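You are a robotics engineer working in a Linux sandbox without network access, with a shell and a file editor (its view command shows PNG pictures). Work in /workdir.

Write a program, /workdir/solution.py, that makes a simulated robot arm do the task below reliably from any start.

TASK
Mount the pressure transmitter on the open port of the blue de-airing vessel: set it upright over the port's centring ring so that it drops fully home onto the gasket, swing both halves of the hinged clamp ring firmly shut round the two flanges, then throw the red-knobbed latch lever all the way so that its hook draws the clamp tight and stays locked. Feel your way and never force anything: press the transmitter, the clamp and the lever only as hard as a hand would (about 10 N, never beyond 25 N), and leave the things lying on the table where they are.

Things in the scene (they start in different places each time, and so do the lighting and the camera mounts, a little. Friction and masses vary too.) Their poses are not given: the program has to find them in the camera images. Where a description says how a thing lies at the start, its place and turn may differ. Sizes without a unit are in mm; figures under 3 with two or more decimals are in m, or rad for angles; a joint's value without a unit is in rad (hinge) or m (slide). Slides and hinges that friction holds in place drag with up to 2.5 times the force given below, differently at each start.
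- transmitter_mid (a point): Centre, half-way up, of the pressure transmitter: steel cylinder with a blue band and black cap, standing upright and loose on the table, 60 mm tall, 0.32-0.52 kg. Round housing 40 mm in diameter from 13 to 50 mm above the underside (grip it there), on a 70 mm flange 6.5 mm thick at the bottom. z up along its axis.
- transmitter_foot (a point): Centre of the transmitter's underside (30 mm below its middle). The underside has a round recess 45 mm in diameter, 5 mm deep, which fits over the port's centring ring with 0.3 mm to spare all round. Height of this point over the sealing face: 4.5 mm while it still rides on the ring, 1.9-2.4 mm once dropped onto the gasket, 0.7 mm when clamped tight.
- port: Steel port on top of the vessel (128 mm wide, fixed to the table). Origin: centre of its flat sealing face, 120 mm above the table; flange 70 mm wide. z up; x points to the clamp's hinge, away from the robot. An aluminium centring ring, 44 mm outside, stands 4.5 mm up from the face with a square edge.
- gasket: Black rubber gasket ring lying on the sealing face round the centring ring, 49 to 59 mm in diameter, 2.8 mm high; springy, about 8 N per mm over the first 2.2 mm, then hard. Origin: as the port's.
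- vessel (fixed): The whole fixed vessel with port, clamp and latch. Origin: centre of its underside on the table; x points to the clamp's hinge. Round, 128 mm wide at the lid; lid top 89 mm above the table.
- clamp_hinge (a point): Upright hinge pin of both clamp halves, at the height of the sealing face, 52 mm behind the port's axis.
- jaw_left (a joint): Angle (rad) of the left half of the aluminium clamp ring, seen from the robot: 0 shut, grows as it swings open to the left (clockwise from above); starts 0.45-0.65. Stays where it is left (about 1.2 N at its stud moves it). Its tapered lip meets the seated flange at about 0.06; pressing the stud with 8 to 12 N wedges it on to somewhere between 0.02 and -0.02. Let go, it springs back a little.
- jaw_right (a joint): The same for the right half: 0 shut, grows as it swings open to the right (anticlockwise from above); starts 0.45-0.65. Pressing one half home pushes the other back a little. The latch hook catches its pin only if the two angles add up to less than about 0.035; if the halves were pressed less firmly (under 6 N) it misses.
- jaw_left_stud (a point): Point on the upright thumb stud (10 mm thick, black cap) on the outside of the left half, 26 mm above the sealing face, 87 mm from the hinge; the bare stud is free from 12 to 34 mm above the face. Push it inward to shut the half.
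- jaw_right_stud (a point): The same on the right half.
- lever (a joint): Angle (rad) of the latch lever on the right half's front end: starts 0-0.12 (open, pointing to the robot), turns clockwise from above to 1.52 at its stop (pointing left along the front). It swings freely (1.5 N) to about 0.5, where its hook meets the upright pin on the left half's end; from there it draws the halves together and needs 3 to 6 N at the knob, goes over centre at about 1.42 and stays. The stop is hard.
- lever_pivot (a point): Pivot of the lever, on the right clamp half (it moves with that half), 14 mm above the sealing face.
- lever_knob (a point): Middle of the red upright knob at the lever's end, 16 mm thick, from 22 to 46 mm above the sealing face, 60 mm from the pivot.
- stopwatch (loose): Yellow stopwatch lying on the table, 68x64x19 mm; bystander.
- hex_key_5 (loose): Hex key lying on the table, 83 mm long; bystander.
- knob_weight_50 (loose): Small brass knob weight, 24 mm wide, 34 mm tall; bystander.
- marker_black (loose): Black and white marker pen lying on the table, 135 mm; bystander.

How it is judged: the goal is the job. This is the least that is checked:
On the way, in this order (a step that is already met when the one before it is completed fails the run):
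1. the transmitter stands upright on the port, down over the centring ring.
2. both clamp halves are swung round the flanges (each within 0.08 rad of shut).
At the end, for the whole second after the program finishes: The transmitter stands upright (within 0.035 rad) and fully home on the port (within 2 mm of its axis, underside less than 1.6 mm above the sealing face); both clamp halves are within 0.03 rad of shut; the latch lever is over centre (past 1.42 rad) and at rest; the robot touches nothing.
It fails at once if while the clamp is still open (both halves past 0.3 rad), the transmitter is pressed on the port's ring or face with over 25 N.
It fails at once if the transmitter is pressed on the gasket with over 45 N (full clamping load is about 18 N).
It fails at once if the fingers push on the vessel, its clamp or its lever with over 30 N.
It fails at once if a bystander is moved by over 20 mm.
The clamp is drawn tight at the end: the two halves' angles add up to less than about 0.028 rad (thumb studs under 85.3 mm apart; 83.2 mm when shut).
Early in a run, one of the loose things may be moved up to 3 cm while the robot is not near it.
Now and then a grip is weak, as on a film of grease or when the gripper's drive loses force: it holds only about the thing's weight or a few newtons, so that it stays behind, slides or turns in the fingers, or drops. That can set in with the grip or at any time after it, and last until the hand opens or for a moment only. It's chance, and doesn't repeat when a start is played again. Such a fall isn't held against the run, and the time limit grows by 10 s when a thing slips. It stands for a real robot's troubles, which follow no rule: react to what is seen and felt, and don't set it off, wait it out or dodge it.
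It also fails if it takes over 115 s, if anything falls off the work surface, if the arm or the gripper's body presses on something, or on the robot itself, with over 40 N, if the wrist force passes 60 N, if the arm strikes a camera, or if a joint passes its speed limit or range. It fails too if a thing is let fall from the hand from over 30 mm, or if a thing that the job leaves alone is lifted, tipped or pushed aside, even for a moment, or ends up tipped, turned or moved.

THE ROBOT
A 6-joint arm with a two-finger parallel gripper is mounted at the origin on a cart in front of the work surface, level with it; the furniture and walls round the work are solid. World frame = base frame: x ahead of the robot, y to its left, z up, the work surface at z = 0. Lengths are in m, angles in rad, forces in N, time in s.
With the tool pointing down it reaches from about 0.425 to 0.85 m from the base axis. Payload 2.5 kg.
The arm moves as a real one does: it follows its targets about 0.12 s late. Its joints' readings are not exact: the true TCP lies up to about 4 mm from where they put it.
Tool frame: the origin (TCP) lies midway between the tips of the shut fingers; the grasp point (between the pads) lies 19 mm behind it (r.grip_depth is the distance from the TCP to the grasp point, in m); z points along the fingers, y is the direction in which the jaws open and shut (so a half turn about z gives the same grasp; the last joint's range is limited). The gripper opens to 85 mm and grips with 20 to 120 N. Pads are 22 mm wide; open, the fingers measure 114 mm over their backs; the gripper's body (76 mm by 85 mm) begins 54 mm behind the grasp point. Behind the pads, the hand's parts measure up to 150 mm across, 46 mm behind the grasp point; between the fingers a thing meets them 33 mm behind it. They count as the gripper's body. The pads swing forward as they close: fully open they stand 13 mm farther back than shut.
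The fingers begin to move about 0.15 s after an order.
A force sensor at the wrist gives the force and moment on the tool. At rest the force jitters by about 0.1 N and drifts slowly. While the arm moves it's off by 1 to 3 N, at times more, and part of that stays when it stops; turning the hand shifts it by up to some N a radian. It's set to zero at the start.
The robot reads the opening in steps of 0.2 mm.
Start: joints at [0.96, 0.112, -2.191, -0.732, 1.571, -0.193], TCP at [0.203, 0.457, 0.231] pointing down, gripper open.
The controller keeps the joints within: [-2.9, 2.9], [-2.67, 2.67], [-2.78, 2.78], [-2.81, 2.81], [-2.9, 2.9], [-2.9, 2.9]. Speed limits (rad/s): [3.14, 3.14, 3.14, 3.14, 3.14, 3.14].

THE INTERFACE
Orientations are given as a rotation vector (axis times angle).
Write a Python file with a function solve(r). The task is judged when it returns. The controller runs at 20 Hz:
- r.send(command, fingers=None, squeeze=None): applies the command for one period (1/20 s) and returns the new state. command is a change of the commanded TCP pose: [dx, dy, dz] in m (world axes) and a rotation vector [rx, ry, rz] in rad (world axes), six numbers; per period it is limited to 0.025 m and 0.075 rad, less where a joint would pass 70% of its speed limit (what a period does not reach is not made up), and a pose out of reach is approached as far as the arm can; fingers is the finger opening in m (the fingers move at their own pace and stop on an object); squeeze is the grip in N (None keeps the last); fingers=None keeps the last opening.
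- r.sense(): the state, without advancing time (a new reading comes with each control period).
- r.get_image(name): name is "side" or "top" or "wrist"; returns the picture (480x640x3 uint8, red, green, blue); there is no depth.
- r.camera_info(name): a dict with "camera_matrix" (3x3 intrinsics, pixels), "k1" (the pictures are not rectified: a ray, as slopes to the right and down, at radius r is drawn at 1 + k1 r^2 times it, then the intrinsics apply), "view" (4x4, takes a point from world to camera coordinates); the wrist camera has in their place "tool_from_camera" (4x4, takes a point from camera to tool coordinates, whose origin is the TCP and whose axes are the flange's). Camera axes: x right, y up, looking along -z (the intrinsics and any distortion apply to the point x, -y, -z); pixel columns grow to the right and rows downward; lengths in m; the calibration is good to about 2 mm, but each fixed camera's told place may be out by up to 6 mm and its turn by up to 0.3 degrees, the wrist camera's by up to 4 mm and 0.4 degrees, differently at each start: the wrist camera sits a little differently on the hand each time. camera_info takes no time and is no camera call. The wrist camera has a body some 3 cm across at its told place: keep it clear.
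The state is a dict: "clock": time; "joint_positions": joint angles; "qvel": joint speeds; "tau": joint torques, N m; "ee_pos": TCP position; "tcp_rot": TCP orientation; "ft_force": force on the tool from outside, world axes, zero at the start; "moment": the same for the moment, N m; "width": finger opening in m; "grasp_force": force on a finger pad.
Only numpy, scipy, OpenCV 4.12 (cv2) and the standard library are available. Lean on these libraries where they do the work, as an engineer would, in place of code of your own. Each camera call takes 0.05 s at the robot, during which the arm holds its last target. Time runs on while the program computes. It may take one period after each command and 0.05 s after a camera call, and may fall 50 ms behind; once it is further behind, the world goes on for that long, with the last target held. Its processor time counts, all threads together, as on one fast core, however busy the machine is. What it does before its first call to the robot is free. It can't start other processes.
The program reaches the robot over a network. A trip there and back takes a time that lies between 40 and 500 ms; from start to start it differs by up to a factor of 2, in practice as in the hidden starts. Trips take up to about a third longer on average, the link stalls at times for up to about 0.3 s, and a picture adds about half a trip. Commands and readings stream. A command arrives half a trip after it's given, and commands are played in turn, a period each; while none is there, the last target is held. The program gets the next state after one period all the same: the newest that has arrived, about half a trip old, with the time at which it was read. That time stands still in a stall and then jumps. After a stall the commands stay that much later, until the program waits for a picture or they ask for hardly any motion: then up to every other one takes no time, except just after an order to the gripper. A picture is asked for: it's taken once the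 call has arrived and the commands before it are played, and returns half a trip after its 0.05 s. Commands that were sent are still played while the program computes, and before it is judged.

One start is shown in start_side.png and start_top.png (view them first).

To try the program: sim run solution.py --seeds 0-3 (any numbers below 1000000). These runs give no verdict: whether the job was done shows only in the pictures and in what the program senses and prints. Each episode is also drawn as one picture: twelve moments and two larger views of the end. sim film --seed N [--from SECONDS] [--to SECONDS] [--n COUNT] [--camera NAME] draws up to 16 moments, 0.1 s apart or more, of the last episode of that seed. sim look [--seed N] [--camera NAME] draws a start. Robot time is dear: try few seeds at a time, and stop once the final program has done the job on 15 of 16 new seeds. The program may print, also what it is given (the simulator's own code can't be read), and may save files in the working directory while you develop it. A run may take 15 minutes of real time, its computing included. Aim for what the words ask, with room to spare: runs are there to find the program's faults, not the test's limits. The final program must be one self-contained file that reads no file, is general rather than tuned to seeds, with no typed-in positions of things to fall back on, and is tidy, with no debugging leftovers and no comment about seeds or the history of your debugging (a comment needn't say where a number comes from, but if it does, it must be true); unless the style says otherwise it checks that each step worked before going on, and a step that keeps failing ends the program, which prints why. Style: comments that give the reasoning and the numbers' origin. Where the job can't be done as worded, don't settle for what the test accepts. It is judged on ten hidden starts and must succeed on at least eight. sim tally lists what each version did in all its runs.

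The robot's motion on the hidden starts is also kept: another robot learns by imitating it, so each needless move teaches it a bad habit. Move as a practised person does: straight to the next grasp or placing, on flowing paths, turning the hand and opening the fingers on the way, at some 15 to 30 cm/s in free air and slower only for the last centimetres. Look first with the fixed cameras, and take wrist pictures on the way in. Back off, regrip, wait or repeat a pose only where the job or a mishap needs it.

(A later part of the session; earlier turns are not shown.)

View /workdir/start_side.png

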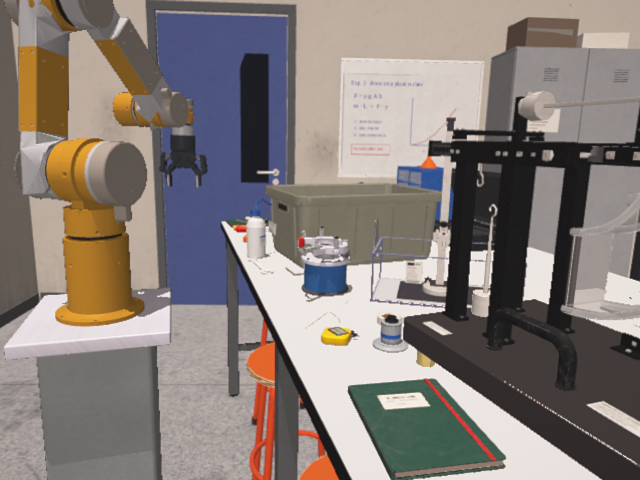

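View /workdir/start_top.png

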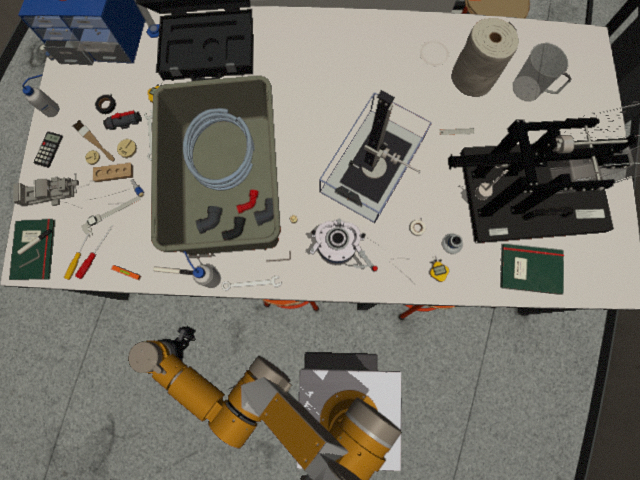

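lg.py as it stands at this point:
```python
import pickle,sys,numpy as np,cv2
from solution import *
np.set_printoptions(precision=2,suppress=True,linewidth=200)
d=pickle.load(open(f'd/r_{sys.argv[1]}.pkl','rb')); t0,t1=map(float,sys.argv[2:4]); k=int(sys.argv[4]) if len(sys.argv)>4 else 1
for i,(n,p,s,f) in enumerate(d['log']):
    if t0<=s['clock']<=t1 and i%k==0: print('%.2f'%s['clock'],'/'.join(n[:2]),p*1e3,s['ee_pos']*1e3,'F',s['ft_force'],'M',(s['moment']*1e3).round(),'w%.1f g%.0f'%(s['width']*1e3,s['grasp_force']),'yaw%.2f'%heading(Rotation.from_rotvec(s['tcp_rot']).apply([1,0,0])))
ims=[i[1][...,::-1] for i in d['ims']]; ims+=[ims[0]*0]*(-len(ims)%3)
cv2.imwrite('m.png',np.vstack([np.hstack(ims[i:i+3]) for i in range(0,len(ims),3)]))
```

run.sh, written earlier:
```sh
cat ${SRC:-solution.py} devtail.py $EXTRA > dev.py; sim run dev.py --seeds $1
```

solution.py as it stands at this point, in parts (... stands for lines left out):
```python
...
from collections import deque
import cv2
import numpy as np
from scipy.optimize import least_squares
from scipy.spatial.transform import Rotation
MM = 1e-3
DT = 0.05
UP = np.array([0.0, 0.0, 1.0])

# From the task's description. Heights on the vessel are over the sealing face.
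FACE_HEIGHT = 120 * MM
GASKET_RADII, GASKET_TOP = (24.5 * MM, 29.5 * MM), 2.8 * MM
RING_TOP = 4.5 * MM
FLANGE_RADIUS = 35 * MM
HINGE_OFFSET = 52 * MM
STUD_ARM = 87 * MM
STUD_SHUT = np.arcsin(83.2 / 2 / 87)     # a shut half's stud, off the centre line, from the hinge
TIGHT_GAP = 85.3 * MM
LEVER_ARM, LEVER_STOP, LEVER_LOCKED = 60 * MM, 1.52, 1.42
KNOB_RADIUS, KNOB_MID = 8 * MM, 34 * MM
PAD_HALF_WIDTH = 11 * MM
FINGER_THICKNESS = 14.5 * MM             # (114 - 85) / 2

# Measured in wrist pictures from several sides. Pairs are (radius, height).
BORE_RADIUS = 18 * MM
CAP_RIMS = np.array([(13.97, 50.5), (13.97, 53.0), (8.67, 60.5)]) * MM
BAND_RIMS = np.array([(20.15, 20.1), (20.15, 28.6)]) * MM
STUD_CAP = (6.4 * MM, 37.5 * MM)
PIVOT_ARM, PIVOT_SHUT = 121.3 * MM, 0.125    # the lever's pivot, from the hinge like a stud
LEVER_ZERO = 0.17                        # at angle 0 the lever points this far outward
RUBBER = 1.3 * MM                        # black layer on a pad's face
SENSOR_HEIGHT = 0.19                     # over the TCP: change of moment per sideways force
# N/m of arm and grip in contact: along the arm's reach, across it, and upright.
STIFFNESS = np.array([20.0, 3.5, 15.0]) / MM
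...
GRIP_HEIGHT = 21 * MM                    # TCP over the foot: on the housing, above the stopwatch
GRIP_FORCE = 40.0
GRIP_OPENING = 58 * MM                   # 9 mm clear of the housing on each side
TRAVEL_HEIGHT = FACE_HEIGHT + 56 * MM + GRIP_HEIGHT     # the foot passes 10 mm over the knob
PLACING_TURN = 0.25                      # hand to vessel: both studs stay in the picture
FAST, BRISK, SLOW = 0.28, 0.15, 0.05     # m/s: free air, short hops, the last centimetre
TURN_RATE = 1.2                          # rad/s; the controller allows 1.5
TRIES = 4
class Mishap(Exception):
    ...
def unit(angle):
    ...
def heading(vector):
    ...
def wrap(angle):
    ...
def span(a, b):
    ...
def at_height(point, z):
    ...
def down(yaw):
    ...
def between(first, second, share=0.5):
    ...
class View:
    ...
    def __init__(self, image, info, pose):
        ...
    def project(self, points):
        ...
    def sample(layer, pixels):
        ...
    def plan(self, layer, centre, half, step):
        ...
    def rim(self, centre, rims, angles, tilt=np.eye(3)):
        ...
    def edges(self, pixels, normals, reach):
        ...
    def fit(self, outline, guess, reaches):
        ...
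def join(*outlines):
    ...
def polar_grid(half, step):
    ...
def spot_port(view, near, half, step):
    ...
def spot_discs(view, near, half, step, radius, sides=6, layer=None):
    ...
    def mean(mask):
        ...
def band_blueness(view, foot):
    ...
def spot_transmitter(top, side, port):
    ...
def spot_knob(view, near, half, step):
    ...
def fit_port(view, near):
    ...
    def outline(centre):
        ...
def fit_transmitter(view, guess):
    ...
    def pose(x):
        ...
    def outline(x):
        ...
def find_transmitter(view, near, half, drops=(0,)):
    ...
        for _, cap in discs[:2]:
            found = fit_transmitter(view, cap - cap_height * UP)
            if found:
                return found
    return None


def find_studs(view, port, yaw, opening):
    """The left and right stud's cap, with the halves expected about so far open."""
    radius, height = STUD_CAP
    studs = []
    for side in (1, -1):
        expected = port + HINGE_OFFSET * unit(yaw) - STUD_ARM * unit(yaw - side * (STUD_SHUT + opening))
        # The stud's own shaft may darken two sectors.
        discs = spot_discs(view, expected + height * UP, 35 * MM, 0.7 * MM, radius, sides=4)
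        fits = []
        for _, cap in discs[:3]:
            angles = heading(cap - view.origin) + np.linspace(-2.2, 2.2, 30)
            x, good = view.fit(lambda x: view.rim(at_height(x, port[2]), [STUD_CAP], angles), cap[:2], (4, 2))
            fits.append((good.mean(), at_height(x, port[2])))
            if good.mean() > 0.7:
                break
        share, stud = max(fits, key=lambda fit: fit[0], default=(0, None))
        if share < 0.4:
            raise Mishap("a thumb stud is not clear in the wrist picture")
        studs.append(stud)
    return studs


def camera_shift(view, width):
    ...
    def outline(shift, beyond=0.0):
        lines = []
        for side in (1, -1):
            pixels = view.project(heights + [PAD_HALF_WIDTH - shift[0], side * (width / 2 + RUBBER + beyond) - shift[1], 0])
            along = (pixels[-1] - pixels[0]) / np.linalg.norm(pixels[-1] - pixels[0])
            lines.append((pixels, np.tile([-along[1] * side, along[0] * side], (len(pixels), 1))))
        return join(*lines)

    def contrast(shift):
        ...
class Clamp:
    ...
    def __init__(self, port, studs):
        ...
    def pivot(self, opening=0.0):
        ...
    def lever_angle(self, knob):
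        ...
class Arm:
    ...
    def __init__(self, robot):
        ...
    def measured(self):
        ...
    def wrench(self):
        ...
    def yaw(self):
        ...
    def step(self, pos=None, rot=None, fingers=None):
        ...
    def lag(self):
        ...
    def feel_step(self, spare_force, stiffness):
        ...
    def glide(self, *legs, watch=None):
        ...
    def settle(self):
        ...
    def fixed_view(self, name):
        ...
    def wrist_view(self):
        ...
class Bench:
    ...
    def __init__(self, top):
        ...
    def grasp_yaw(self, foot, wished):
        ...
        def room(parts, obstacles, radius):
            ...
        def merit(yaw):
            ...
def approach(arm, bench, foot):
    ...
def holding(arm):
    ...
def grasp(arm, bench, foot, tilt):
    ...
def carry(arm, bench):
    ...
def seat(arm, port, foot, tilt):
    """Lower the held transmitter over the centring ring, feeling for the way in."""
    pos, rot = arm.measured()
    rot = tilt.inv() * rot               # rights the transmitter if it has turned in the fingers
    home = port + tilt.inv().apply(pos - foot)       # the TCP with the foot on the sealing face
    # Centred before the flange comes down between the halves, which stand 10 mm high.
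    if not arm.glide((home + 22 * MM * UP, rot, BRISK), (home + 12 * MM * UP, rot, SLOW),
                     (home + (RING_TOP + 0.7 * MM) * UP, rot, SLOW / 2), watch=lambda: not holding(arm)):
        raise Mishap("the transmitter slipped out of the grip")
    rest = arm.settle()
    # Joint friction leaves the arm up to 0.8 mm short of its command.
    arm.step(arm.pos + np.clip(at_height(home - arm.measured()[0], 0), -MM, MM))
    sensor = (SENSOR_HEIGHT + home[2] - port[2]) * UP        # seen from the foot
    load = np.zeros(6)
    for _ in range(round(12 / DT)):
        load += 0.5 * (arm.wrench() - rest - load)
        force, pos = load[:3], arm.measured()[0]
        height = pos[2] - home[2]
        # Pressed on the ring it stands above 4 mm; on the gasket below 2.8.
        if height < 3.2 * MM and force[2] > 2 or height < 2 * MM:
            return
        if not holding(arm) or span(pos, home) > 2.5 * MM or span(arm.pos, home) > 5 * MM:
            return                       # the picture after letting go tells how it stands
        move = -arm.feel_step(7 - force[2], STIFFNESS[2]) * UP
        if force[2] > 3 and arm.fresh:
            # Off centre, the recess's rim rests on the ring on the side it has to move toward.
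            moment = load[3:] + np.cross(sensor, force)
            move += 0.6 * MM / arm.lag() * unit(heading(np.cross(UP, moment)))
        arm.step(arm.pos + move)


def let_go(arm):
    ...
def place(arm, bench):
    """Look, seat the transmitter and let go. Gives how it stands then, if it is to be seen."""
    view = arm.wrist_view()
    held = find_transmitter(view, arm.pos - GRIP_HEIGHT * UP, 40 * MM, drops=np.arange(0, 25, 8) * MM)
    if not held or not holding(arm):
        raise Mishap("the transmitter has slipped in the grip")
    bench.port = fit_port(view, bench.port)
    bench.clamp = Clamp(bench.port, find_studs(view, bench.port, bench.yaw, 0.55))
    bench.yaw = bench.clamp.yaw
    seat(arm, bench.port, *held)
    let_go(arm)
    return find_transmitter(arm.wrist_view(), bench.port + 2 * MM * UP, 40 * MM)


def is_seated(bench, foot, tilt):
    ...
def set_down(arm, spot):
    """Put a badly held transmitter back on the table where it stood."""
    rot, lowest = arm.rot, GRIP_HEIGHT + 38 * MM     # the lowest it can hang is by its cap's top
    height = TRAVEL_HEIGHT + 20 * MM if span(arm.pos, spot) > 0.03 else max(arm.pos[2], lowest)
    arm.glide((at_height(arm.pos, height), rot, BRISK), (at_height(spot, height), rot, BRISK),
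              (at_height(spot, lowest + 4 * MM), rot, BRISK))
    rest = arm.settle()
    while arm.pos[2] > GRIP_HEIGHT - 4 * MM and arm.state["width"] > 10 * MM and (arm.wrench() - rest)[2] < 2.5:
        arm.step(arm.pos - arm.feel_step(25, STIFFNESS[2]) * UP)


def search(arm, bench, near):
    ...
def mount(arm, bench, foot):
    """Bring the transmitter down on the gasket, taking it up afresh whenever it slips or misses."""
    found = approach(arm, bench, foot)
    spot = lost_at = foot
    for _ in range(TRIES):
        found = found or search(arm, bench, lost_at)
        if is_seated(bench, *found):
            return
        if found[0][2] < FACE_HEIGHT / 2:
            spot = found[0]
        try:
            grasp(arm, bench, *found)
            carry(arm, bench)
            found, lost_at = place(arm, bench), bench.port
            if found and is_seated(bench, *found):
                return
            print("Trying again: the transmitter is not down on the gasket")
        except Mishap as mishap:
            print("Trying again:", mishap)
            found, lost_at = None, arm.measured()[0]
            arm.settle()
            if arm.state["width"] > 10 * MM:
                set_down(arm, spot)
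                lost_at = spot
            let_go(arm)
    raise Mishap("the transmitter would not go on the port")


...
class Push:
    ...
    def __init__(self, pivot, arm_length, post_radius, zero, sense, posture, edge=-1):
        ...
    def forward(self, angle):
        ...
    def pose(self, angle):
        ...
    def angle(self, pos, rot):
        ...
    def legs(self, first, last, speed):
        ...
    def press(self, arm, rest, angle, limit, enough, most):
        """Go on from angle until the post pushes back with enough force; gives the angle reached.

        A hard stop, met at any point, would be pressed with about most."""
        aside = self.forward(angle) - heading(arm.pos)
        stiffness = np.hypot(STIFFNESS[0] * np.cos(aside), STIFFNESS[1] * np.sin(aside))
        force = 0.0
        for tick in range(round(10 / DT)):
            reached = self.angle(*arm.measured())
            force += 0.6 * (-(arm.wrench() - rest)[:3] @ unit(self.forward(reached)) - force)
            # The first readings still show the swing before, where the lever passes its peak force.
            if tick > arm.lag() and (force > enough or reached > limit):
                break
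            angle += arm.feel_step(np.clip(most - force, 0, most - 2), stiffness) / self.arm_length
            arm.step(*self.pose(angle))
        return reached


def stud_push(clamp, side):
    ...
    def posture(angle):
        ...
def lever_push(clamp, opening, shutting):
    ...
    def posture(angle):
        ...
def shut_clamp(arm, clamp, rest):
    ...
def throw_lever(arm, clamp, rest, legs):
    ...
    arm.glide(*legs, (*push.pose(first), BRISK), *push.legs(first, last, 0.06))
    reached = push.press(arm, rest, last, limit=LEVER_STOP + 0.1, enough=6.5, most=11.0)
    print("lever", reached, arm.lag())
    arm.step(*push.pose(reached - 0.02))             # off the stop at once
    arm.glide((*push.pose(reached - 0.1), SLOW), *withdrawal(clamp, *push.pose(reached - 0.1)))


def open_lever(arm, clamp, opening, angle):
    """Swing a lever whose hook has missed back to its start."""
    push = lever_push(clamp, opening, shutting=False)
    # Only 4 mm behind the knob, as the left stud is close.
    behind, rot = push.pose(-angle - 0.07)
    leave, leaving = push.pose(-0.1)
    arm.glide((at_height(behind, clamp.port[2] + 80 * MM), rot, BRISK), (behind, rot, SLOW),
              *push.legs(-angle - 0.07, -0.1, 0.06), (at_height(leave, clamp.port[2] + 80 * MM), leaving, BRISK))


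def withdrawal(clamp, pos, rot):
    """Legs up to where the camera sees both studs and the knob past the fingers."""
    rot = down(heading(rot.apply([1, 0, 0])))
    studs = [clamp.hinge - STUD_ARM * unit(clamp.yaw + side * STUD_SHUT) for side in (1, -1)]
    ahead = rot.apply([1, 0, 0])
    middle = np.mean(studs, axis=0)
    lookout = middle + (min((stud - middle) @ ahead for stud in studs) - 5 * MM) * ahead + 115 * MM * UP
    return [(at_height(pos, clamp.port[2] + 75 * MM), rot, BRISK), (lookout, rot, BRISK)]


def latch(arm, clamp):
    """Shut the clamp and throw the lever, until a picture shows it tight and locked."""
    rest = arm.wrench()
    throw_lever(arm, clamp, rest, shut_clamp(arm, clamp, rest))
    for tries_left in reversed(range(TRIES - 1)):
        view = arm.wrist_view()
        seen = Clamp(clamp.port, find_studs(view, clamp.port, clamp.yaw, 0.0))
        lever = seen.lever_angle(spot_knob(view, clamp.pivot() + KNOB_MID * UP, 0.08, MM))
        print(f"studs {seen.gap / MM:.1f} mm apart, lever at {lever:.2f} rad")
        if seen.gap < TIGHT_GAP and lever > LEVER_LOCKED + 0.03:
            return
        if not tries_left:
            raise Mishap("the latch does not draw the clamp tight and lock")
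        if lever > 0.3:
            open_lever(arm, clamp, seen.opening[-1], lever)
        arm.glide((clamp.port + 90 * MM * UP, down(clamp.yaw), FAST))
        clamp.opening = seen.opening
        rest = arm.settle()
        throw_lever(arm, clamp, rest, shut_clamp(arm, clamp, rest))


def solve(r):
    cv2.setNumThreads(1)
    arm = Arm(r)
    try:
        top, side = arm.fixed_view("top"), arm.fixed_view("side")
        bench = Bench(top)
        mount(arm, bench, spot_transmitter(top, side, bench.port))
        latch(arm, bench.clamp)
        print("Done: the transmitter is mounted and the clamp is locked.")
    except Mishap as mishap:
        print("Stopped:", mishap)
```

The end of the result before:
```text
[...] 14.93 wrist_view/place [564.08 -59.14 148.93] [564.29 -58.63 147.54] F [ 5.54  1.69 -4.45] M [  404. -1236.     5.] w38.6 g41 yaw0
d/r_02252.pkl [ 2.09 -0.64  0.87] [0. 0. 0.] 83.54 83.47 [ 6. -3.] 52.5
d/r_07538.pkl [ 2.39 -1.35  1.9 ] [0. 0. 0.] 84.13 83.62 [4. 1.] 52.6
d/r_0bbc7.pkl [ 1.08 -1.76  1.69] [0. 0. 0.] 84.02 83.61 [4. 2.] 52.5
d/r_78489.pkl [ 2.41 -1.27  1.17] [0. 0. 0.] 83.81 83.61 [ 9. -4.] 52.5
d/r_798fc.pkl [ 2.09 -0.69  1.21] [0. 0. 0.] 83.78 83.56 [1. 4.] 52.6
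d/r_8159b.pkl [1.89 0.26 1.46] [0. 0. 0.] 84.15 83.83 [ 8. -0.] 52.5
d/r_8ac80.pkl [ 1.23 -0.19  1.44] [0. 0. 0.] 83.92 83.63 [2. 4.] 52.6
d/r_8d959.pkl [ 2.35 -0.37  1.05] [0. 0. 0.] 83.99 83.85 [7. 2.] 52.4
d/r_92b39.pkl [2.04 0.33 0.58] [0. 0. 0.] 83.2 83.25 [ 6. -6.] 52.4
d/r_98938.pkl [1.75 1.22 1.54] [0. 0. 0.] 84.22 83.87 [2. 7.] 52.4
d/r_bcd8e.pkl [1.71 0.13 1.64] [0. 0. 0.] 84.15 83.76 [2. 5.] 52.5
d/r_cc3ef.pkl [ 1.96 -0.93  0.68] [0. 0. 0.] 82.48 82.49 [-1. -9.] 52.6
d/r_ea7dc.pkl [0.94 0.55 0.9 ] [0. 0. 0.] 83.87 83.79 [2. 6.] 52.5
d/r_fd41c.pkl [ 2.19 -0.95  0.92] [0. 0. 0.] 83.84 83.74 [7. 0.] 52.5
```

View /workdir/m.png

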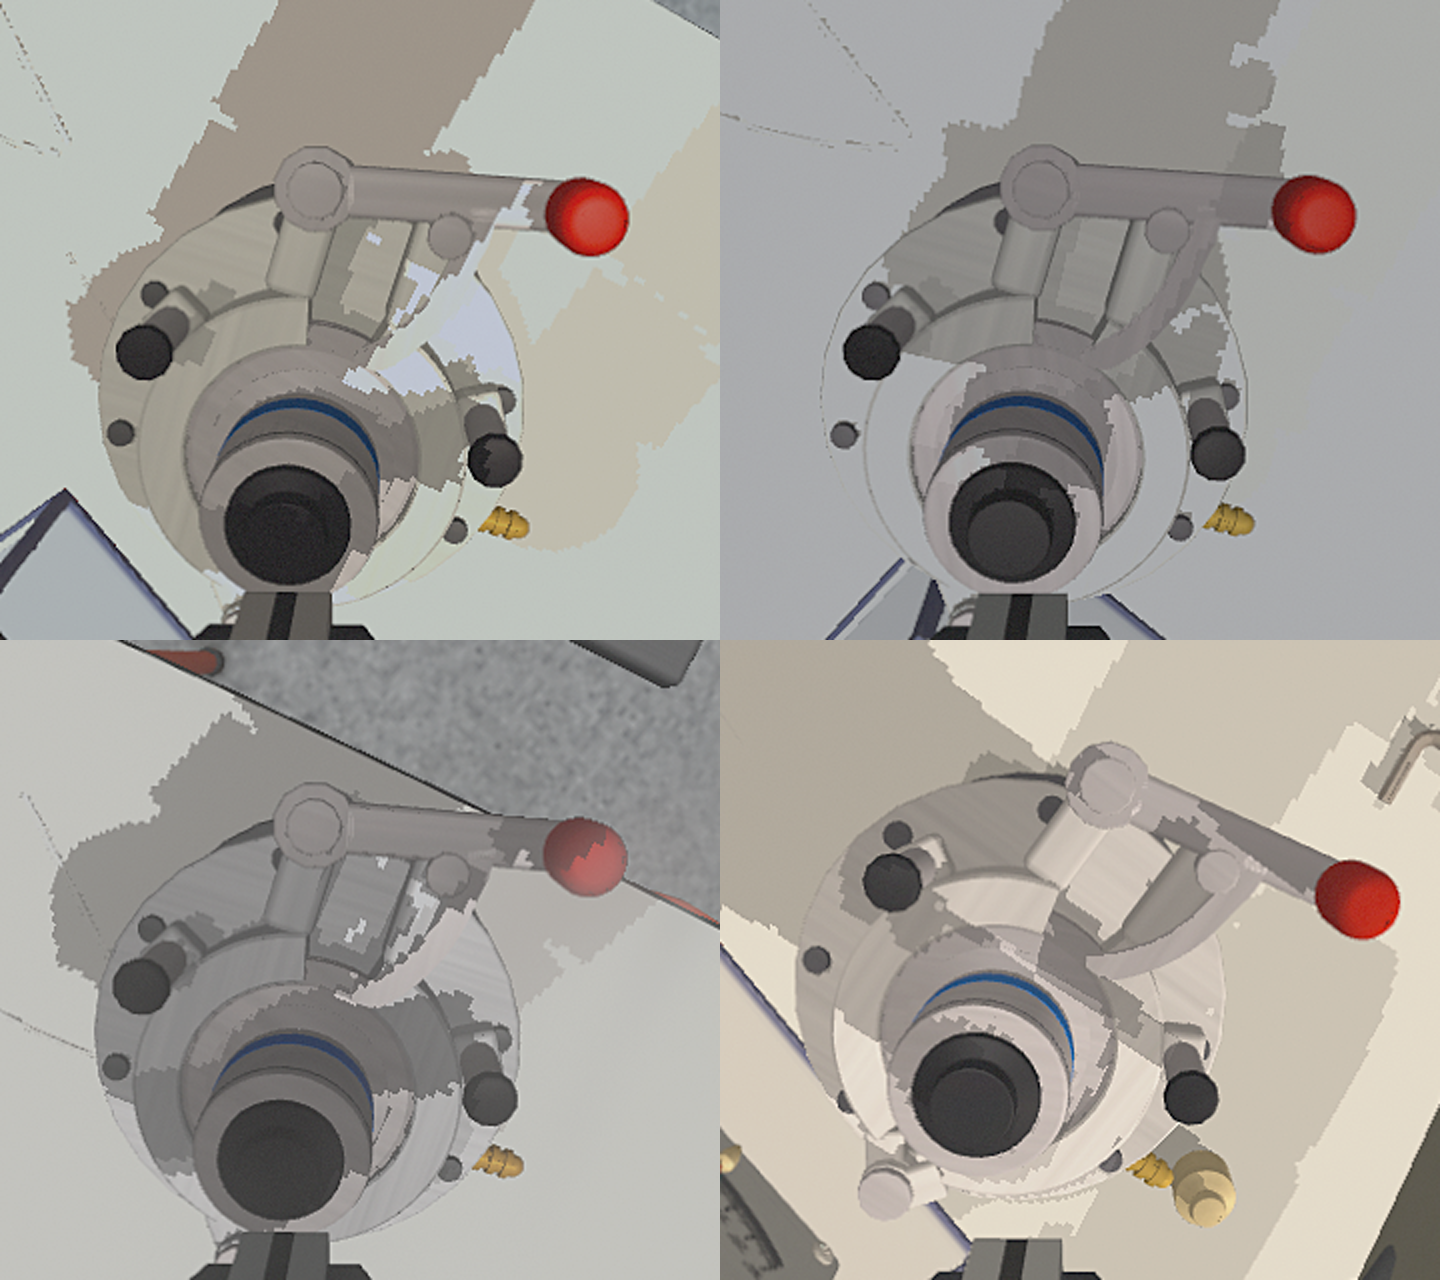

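```bash
cd /workdir; python3 - <<'E'
s=open('solution.py').read()
s=s.replace('''        seen = Clamp(clamp.port, find_studs(view, clamp.port, clamp.yaw, 0.0))
        lever = seen.lever_angle(spot_knob(view, clamp.pivot() + KNOB_MID * UP, 0.08, MM))
''','''        # The transmitter in the same picture gives the distance, and so the scale, for the studs.
        found = find_transmitter(view, clamp.port, 30 * MM)
        if not found or found[1].magnitude() > 0.035:
            raise Mishap("the transmitter is not to be seen upright in the clamp")
        port = found[0] - CLAMPED_HEIGHT * UP
        seen = Clamp(port, find_studs(view, port, clamp.yaw, 0.0))
        lever = seen.lever_angle(spot_knob(view, seen.pivot() + KNOB_MID * UP, 0.08, MM))
''')
s=s.replace("RING_TOP = 4.5 * MM\n","RING_TOP = 4.5 * MM\nCLAMPED_HEIGHT = 0.7 * MM                # of the transmitter's foot\n")
s=s.replace('''        try:
            grasp(arm, bench, *found)''','''        empty = arm.wrench()
        try:
            grasp(arm, bench, *found)''')
s=s.replace('''            arm.settle()
            if arm.state["width"] > 10 * MM:
''','''            # It weighs over 3 N; half of that tells that it still hangs in the fingers.
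            if (empty - arm.settle())[2] > 1.6 and arm.state["width"] > 10 * MM:
''')
open('solution.py','w').write(s)
E
sed -i 's/b-.045/b-.1/; s/a-.045/a-.05/' inj_weak.py
cat > inj_behind.py <<'E'
_step=Arm.step; _st={'n':0}
def _inj(self,pos=None,rot=None,fingers=None):
    f=_sys._getframe(2).f_code.co_name
    if f=='carry' and _st['n']<11:
        _st['n']+=1; fingers={1:.043,11:0.0}.get(_st['n'],fingers)
    pos=self.pos if pos is None else pos
    return _step(self,pos,rot,fingers)
Arm.step=_inj
E
cat > inj_port.py <<'E'
_seat=seat; _c=[0]
def seat(arm,port,foot,tilt):
    _c[0]+=1
    if _c[0]>1: return _seat(arm,port,foot,tilt)
    pos,rot=arm.measured(); home=port+pos-foot+[-.009,.004,0]
    arm.glide((home+22*MM*UP,rot,BRISK),(home+16*MM*UP,rot,SLOW)); arm.step(fingers=.05)
    for _ in range(8): arm.step()
    arm.glide((home+60*MM*UP,rot,BRISK)); arm.step(fingers=0.); arm.settle(); arm.settle(); raise Mishap('injected drop')
E
cat > inj_back.py <<'E'
_place=place; _c=[0]
def place(arm,bench):
    _c[0]+=1
    if _c[0]==1: raise Mishap('injected bad hold')
    return _place(arm,bench)
E
show(){ grep -v -e camera_shift -e "^1 run" -e printed; }
EXTRA=inj_weak.py bash run.sh 9 | show; EXTRA=inj_behind.py bash run.sh 10 | show; EXTRA=inj_port.py bash run.sh 11 | show; EXTRA=inj_back.py bash run.sh 12 | show
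```

```text
seed 9: ran (50.41 s, 0.68 s of it while the program computed)
  peaks (forces smoothed over 0.04 s; joint_speed as a share of its limit): {'wrist_N': 17.81, 'joint_speed': 0.39}
    opening 1 0.04
    opening -1 0.04
    lever 1.4986064858062118 10
    studs 94.7 mm apart, lever at 1.49 rad
    opening 1 -0.02542322143476472
    opening -1 -0.10149799504574553
    Stopped: a clamp half stopped at -0.10 rad
      5.0 0.10 find_transmitter [ 466.03 -273.85    2.61] [0. 0. 0.]
      9.4 0.09 find_transmitter [532.46 -80.96 157.78] [0. 0. 0.]
      9.4 0.05 fit_port [575.38 -67.26 121.99]
     15.3 0.09 find_transmitter [575.17 -67.23 123.84] [0. 0. 0.]
     27.3 0.08 find_transmitter [576.58 -67.43 124.31] [0. 0. 0.]
    - 6.3s 5N| grasp 1.8s 3N| carry 1.9s 6N| seat 5.0s 4N| let_go 0.2s 2N| shut_clamp 10.7s 11N| throw_lever 4.5s 11N| throw_lever* 0.6s 10N| open_lever 3.7s 3N| shut_clamp* 11.1s 18N|
    seat end F [-1.48 -0.42 -1.01] qmax [0.96 0.82 2.45 1.53 2.02 2.53]
    log d3179
seed 9 drawn, picture: /workdir/pics/film_26_9.png
seed 10: ran (36.38 s, 0.77 s of it while the program computed)
  peaks (forces smoothed over 0.04 s; joint_speed as a share of its limit): {'wrist_N': 11.98, 'joint_speed': 0.38}
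    Trying again: the transmitter slipped out of the grip
    opening 1 -0.017655827305198546
    opening -1 -0.02984309589324141
    lever 1.5249938744049558 11
    studs 84.0 mm apart, lever at 1.49 rad
    Done: the transmitter is mounted and the clamp is locked.
      4.6 0.10 find_transmitter [ 438.68 -300.59   -1.65] [0. 0. 0.]
      9.5 0.17 find_transmitter [ 437.12 -300.18   -3.16] [0. 0. 0.]
     14.1 0.15 find_transmitter [526.38 -83.05 160.41] [0. 0. 0.]
     14.1 0.04 fit_port [578.04 -79.79 119.41]
     19.2 0.10 find_transmitter [577.69 -79.73 120.78] [0. 0. 0.]
     34.9 0.08 find_transmitter [579.24 -80.7  119.49] [0. 0. 0.]
    - 5.7s 5N| grasp 3.9s 4N| carry 2.9s 7N| let_go 0.5s 3N| seat 4.2s 5N| shut_clamp 8.7s 12N| throw_lever 6.4s 11N|
    seat end F [-1.27 -0.76 -3.02] qmax [0.96 0.84 2.46 1.56 2.08 2.75]
    log ec991
seed 10 drawn, picture: /workdir/pics/film_27_10.png
seed 11: ran (40.79 s, 0.95 s of it while the program computed)
  peaks (forces smoothed over 0.04 s; joint_speed as a share of its limit): {'wrist_N': 12.12, 'joint_speed': 0.55}
    Trying again: injected drop
    opening 1 -0.01459029196518502
    opening -1 -0.03733994607789626
    lever 1.5423468768277084 9
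    studs 83.7 mm apart, lever at 1.52 rad
    Done: the transmitter is mounted and the clamp is locked.
      4.8 0.10 find_transmitter [ 444.52 -237.55   -0.95] [0. 0. 0.]
      9.1 0.10 find_transmitter [481.5   12.91 158.54] [0. 0. 0.]
      9.1 0.07 fit_port [543.54  12.29 119.15]
     14.2 0.12 find_transmitter [529.05  16.42 121.26] [ -73.82 -167.65    0.  ]
     17.2 0.09 find_transmitter [491.22  11.2  157.32] [0. 0. 0.]
     17.2 0.05 fit_port [543.99  12.25 119.59]
     22.1 0.09 find_transmitter [543.59  12.76 121.11] [0. 0. 0.]
     39.3 0.07 find_transmitter [545.27  12.81 120.22] [0. 0. 0.]
    - 5.8s 5N| grasp 3.2s 8N| carry 2.9s 8N| seat 6.8s 5N| let_go 0.5s 4N| shut_clamp 5.7s 12N| shut_clamp* 3.2s 11N| throw_lever 4.6s 10N| throw_lever* 3.0s 8N|
    seat end F [-2.49  0.7  -1.22] qmax [0.96 0.82 2.59 1.64 2.11 2.73]
    log f974b
seed 11 drawn, picture: /workdir/pics/film_28_11.png
seed 12: ran (52.24 s, 0.7 s of it while the program computed)
  peaks (forces smoothed over 0.04 s; joint_speed as a share of its limit): {'wrist_N': 14.36, 'joint_speed': 0.39}
    Trying again: injected bad hold
    opening 1 -0.04113850578041012
    opening -1 -0.051284582155092906
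    lever 1.5387854423761347 8
    studs 83.5 mm apart, lever at 1.52 rad
    Done: the transmitter is mounted and the clamp is locked.
      4.7 0.09 find_transmitter [ 444.55 -275.1     2.5 ] [0. 0. 0.]
     23.0 0.12 find_transmitter [ 444.54 -275.53    1.65] [0. 0. 0.]
     27.6 0.08 find_transmitter [483.79 -31.58 159.72] [0. 0. 0.]
     27.6 0.05 fit_port [534.99 -28.94 123.3 ]
     33.3 0.07 find_transmitter [534.61 -28.81 124.71] [0. 0. 0.]
     50.7 0.10 find_transmitter [536.85 -29.6  124.07] [0. 0. 0.]
    - 6.2s 15N| grasp 3.5s 3N| carry 4.0s 8N| set_down 12.2s 5N| let_go 0.5s 14N| seat 4.7s 5N| shut_clamp 5.7s 10N| shut_clamp* 3.9s 9N| throw_lever 4.6s 10N| throw_lever* 2.5s 8N|
    seat end F [-1.9   0.46 -2.04] qmax [0.96 0.82 2.61 1.68 2.12 2.72]
    log c7630
seed 12 drawn, picture: /workdir/pics/film_29_12.png
```

```bash
cd /workdir; python3 lg.py d3179 27.5 50 8 | cut -c1-118; sim film --seed 9 --from 27 --to 49 --n 12 --camera wrist
```

View /workdir/pics/film_26_9.png

```text
27.57 glide/open_lever [560.64 -58.4  232.83] [567.97 -61.93 236.69] F [-0.71  0.12  0.07] M [-20.  11.  -0.] w0.0 g0 
27.98 glide/open_lever [515.16 -36.11 205.94] [556.04 -56.18 229.05] F [-0.45 -1.   -0.03] M [-39. -30.  -3.] w0.0 g0 
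28.37 glide/open_lever [507.57 -32.39 184.71] [513.18 -34.86 203.35] F [-0.29  0.09 -0.34] M [18. 45. -7.] w0.0 g0 yaw
28.75 glide/open_lever [507.57 -32.39 164.71] [508.21 -32.52 183.87] F [-0.43  0.29 -0.16] M [-10.  24. -15.] w0.0 g0 
29.18 glide/open_lever [500.12 -33.43 151.03] [507.97 -32.52 162.3 ] F [-0.51  0.1  -0.43] M [-3. 14. -2.] w0.0 g0 yaw
29.57 glide/open_lever [477.9  -41.76 150.99] [498.92 -33.14 150.29] F [1.98 0.3  0.55] M [ 143. -412.   -9.] w0.0 g1 
29.97 glide/open_lever [460.32 -57.78 150.99] [477.9  -41.53 150.32] F [2.07 2.6  0.17] M [ 217. -399.   12.] w0.0 g1 
30.37 glide/open_lever [449.99 -79.2  150.99] [460.61 -57.84 150.41] F [ 2.16  1.05 -0.6 ] M [ 242. -277.   14.] w0.0 
30.77 glide/open_lever [447.8  -91.04 180.75] [450.26 -79.39 150.13] F [0.42 2.15 0.46] M [219. -39.  15.] w0.0 g1 yaw
31.18 glide/latch [448.83 -90.85 202.07] [447.91 -90.5  183.01] F [-1.25 -0.24  0.21] M [-12.  10.   5.] w0.0 g0 yaw-1
31.56 glide/latch [484.22 -84.25 204.84] [449.39 -90.9  201.61] F [-0.51 -0.39 -0.36] M [-24.  44.   9.] w0.0 g0 yaw-1
31.97 glide/latch [525.85 -76.49 208.1 ] [485.75 -84.75 204.4 ] F [ 0.69 -0.5   0.95] M [-9. 10.  3.] w0.0 g0 yaw-0.89
32.35 glide/latch [566.88 -68.84 211.32] [525.49 -77.32 206.97] F [-0.57  0.49 -0.63] M [-12.  20.   9.] w0.0 g0 yaw-0
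32.73 settle/latch [575.38 -67.26 211.99] [563.66 -70.22 209.39] F [ 0.31 -0.22 -0.14] M [ -4. -18.  12.] w0.0 g0 yaw0
33.15 settle/latch [575.38 -67.26 211.99] [575.06 -67.71 210.58] F [-0.31 -0.71 -0.16] M [-8. -3. 13.] w0.0 g0 yaw0.14
33.55 glide/shut_clamp [576.5  -46.58 201.3 ] [575.41 -67.34 210.9 ] F [-0.32 -0.51 -0.39] M [-9.  3. 29.] w0.0 g0 yaw
33.93 glide/shut_clamp [566.96 -15.62 198.19] [576.6  -45.86 200.49] F [ 0.85 -1.02  1.14] M [ -6. -16.  15.] w0.0 g0 
34.38 glide/shut_clamp [563.33  -0.85 165.68] [566.82 -11.64 196.78] F [0.45 0.33 0.22] M [-163.   39.   19.] w0.0 g0 
34.76 glide/shut_clamp [554.08  -7.45 150.06] [563.68  -0.26 167.5 ] F [-0.06 -0.65 -0.32] M [-239.   17.   -2.] w0.0 
35.17 press/shut_clamp [550.53 -12.44 149.81] [555.7   -5.64 149.77] F [1.76 2.57 1.09] M [ 260. -446. -101.] w0.0 g1 
35.57 press/shut_clamp [549.66 -13.94 149.83] [551.58 -10.52 149.66] F [ 3.27  3.47 -0.32] M [ 550. -680. -106.] w0.0 
35.96 press/shut_clamp [548.9  -15.29 149.84] [550.82 -11.46 149.75] F [ 3.86  4.81 -0.58] M [ 733. -880. -147.] w0.0 
36.38 press/shut_clamp [548.26 -16.49 149.84] [550.17 -12.29 149.83] F [ 5.38  6.28 -0.93] M [ 1036. -1092.  -186.] w0
36.76 glide/shut_clamp [548.25 -16.61 149.86] [549.7  -12.83 149.9 ] F [ 6.41  7.72 -1.84] M [ 1293. -1286.  -217.] w0
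37.17 glide/shut_clamp [555.84  -5.04 159.04] [549.52 -13.04 149.95] F [ 6.51  7.87 -1.96] M [ 1262. -1347.  -223.] w0
37.56 glide/shut_clamp [556.23  -5.79 196.34] [554.01  -6.86 153.81] F [-0.53 -0.4  -2.17] M [-211.   13.    4.] w0.0 
37.93 glide/shut_clamp [561.15 -46.24 200.34] [556.09  -5.11 190.08] F [-0.85  0.58 -0.05] M [-173.   84.   -0.] w0.0 
38.36 glide/shut_clamp [566.96 -94.09 198.45] [560.9  -40.98 201.2 ] F [0.57 0.39 0.59] M [-136.  154.    9.] w0.0 g0 
38.77 glide/shut_clamp [ 571.96 -130.94  183.15] [566.16 -90.47 198.19] F [ 0.49 -0.76  0.14] M [-44. 200.  10.] w0.0 
39.17 glide/shut_clamp [ 573.3  -130.53  150.82] [ 572.06 -130.24  186.6 ] F [-0.52 -1.24  0.3 ] M [ -4. 177.   8.] w0
39.57 press/shut_clamp [ 568.31 -125.9   149.6 ] [ 575.5  -133.51  155.3 ] F [-4.61 -1.85 14.66] M [-482.  440.  -98.]
39.95 press/shut_clamp [ 567.69 -125.32  149.58] [ 572.08 -131.    155.27] F [-3.2  -5.94 13.73] M [-1298.   181.  -22
40.33 press/shut_clamp [ 567.09 -124.74  149.57] [ 571.44 -130.51  155.21] F [-3.34 -6.24 15.18] M [-1324.   138.  -23
40.77 press/shut_clamp [ 566.49 -124.15  149.56] [ 570.73 -129.94  155.17] F [-3.08 -6.2  15.74] M [-1335.   162.  -24
41.17 press/shut_clamp [ 565.9  -123.57  149.55] [ 570.12 -129.43  155.17] F [-3.24 -6.53 16.21] M [-1355.   191.  -24
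41.58 press/shut_clamp [ 565.32 -122.98  149.54] [ 569.5  -128.91  155.15] F [-3.52 -6.47 16.06] M [-1388.   218.  -24
41.91 press/shut_clamp [ 564.83 -122.47  149.53] [ 569.07 -128.58  155.18] F [-2.36 -7.14 15.16] M [-1529.   -17.  -24
42.33 press/shut_clamp [ 564.35 -121.97  149.52] [ 568.57 -128.2   155.2 ] F [-0.88 -7.98 13.97] M [-1689.  -300.  -26
42.71 press/shut_clamp [ 563.89 -121.48  149.51] [ 568.06 -127.75  155.19] F [-0.94 -8.12 13.93] M [-1708.  -246.  -27
43.12 press/shut_clamp [ 563.43 -120.99  149.5 ] [ 567.56 -127.3   155.18] F [-0.89 -8.05 13.98] M [-1710.  -207.  -27
43.52 press/shut_clamp [ 562.98 -120.5   149.49] [ 567.09 -126.87  155.16] F [-1.47 -8.11 14.01] M [-1720.  -161.  -28
43.98 press/shut_clamp [ 562.53 -120.    149.48] [ 566.55 -126.37  155.15] F [-1.66 -8.37 14.26] M [-1741.   -97.  -28
44.31 press/shut_clamp [ 562.09 -119.5   149.47] [ 566.16 -126.    155.15] F [-1.83 -8.28 14.09] M [-1759.   -75.  -30
44.77 press/shut_clamp [ 561.64 -118.99  149.46] [ 565.63 -125.49  155.14] F [-1.87 -8.48 14.55] M [-1770.   -26.  -31
45.17 press/shut_clamp [ 561.21 -118.48  149.45] [ 565.15 -125.03  155.13] F [-2.29 -8.65 14.87] M [-1782.    10.  -30
45.58 press/shut_clamp [ 560.77 -117.97  149.44] [ 564.69 -124.57  155.12] F [-2.48 -8.59 14.94] M [-1813.    33.  -32
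45.97 press/shut_clamp [ 560.35 -117.45  149.43] [ 564.26 -124.15  155.12] F [-2.24 -9.01 15.11] M [-1846.    20.  -33
46.37 press/shut_clamp [ 559.94 -116.95  149.42] [ 563.85 -123.76  155.13] F [-2.02 -9.07 14.65] M [-1923.   -62.  -31
46.73 press/shut_clamp [ 559.54 -116.47  149.41] [ 563.49 -123.43  155.14] F [-1.63 -9.47 14.25] M [-1986.  -130.  -33
47.15 press/shut_clamp [ 559.18 -116.01  149.4 ] [ 563.11 -122.95  155.15] F [-1.03 -9.58 14.14] M [-2040.  -194.  -35
47.53 press/shut_clamp [ 558.82 -115.56  149.39] [ 562.75 -122.57  155.15] F [-0.94 -9.81 14.18] M [-2061.  -196.  -36
47.97 press/shut_clamp [ 558.47 -115.11  149.38] [ 562.35 -122.15  155.13] F [-1.15 -9.93 14.18] M [-2071.  -171.  -35
48.38 press/shut_clamp [ 558.13 -114.66  149.38] [ 561.99 -121.8   155.14] F [ -1.07 -10.34  13.69] M [-2138.  -241.  
48.77 press/shut_clamp [ 557.82 -114.24  149.37] [ 561.7  -121.49  155.16] F [ -0.75 -10.72  13.25] M [-2237.  -337.  
picture: /workdir/pics/part_2_9.png
```

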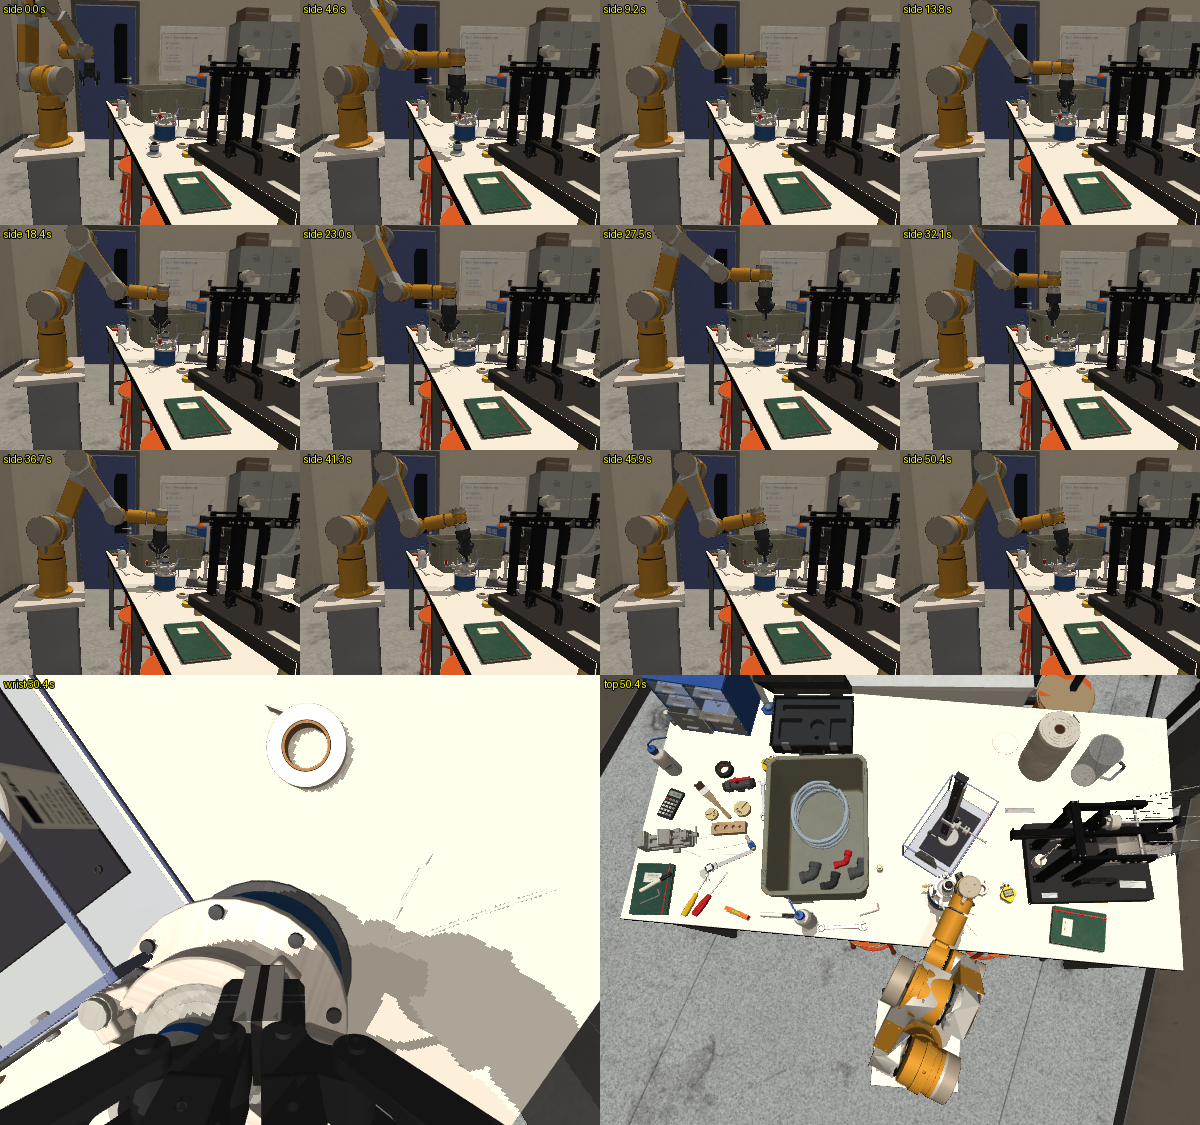

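```bash
cd /workdir; sim film --seed 9 --from 28.8 --to 33.4 --n 8 --camera wrist
```

View /workdir/pics/part_3_9.png

```text
picture: /workdir/pics/part_3_9.png
```

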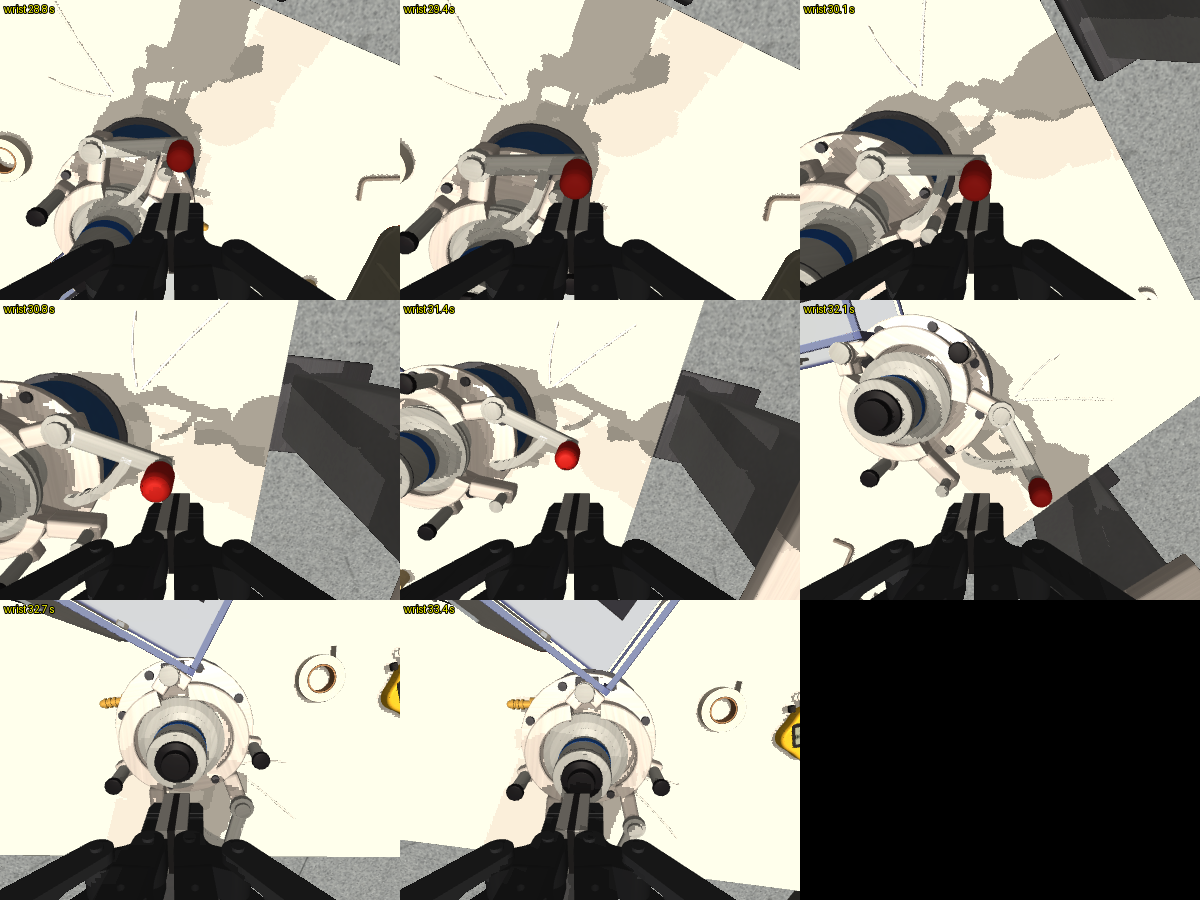

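```bash
cd /workdir; python3 - <<'E'
s=open('solution.py').read()
def rep(a,b,new):
    global s
    i=s.index(a); j=s.index(b,i); s=s[:i]+new+s[j:]
s=s.replace("[(13.97, 50.5), (13.97, 53.0), (8.67, 60.5)]","[(13.93, 50.5), (13.93, 53.0), (8.65, 60.5)]").replace("[(20.15, 20.1), (20.15, 28.6)]","[(20.09, 20.2), (20.09, 28.7)]")
s=s.replace('''def find_studs(view, port, yaw, opening):
    """The left and right stud's cap, with the halves expected about so far open."""''','''def find_studs(view, port, yaw, openings):
    """Where the left and right stud stand, with the halves expected about so far open."""''')
s=s.replace("    for side in (1, -1):\n        expected","    for side, opening in zip((1, -1), openings):\n        expected").replace("bench.yaw, 0.55))","bench.yaw, (0.55, 0.55)))")
rep("        force = 0.0\n        for tick","            angle += arm.feel_step",'''        load = np.zeros(3)
        for tick in range(round(10 / DT)):
            reached = self.angle(*arm.measured())
            load += 0.6 * ((arm.wrench() - rest)[:3] - load)
            force = -load @ unit(self.forward(reached))
            # The first readings still show the swing before, where the lever passes its peak force.
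            if tick > arm.lag() and (force > enough or reached > limit or np.linalg.norm(load) > 15):
                break
''')
rep("def open_lever(","def withdrawal(",'''def open_lever(arm, clamp, angle):
    """Pull back a lever whose hook has missed, and rise to where the whole clamp is in view."""
    push = lever_push(clamp, clamp.opening[-1], shutting=False)
    first, clear = -angle - 0.07, clamp.port[2] + 80 * MM    # 4 mm behind it: the left stud is close
    (behind, rot), (leave, leaving) = push.pose(first), push.pose(-0.1)
    arm.glide((at_height(behind, clear), rot, BRISK), (behind, rot, SLOW), *push.legs(first, -0.1, 0.06),
              (at_height(leave, clear), leaving, BRISK),
              (clamp.port - 55 * MM * unit(clamp.yaw) + 160 * MM * UP, down(clamp.yaw - 1.2), FAST))


''')
rep("def latch(","def solve(",'''def inspect(arm, clamp, openings):
    """The clamp as it now stands, and the lever's angle."""
    view = arm.wrist_view()
    # The transmitter in the same picture gives the distance, and so the scale, for the studs.
    found = find_transmitter(view, clamp.port, 30 * MM)
    if not found or found[1].magnitude() > 0.035:
        raise Mishap("the transmitter is not to be seen upright in the clamp")
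    port = found[0] - CLAMPED_HEIGHT * UP
    seen = Clamp(port, find_studs(view, port, clamp.yaw, openings))
    knob = spot_knob(view, seen.pivot(seen.opening[-1]) + KNOB_MID * UP, 0.08, MM)
    return seen, seen.lever_angle(knob)


def reopen(arm, clamp, seen, lever):
    """Get the hook clear of the pin (lever under 0.5) and make ready to press the halves again."""
    # Half-way back the loose right half gives way before the lever does, so it may take several pulls.
    for _ in range(5):
        if lever < 0.35:
            clamp.opening = {side: opening + 0.03 for side, opening in seen.opening.items()}
            arm.glide((clamp.port + 90 * MM * UP, down(clamp.yaw), FAST))
            return
        open_lever(arm, seen, lever)
        seen, lever = inspect(arm, clamp, (seen.opening[1], seen.opening[-1] + 0.15))
    raise Mishap("the latch lever does not open again")


def latch(arm, clamp):
    """Shut the clamp and throw the lever, until a picture shows it tight and locked."""
    rest = arm.wrench()
    for last_try in (False, True):       # a third round would not fit into the time allowed
        throw_lever(arm, clamp, rest, shut_clamp(arm, clamp, rest))
        seen, lever = inspect(arm, clamp, (0, 0))
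        print(f"Studs {seen.gap / MM:.1f} mm apart, lever at {lever:.2f} rad.")
        if seen.gap < TIGHT_GAP and lever > LEVER_LOCKED + 0.03:
            return
        if last_try:
            raise Mishap("the latch does not draw the clamp tight and lock")
        reopen(arm, clamp, seen, lever)
        rest = arm.settle()


''')
open('solution.py','w').write(s)
E
cat >> inj_weak.py <<'E'
_insp=inspect
def inspect(*a):
    o=_insp(*a); print('seen',o[0].opening,o[1]); return o
E
EXTRA=inj_weak.py bash run.sh 9 | grep -v -e camera_shift -e find_tr
```

```text
seed 9: ran (40.72 s, 0.71 s of it while the program computed)
  peaks (forces smoothed over 0.04 s; joint_speed as a share of its limit): {'wrist_N': 32.61, 'joint_speed': 0.38}
  printed:
    Trying again: the transmitter slipped out of the grip
    opening 1 0.04
    opening -1 0.04
    lever 1.4994278809681925 9
    seen {1: np.float64(0.12250032990036674), -1: np.float64(0.028311125728565867)} 1.480609955481114
    Studs 94.5 mm apart, lever at 1.48 rad.
    Stopped: the transmitter is not to be seen upright in the clamp
     14.3 0.04 fit_port [575.37 -67.36 121.98]
    - 5.8s 33N| grasp 3.8s 3N| carry 2.9s 6N| let_go 0.5s 32N| seat 7.0s 30N| shut_clamp 6.0s 5N| throw_lever 4.5s 12N| throw_lever* 0.7s 10N| open_lever 4.1s 4N|
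    seat end F [-24.02   0.41  17.92] qmax [0.96 0.82 2.45 1.53 2.02 2.54]
    log d3179
seed 9 drawn, picture: /workdir/pics/film_30_9.png
1 run
```

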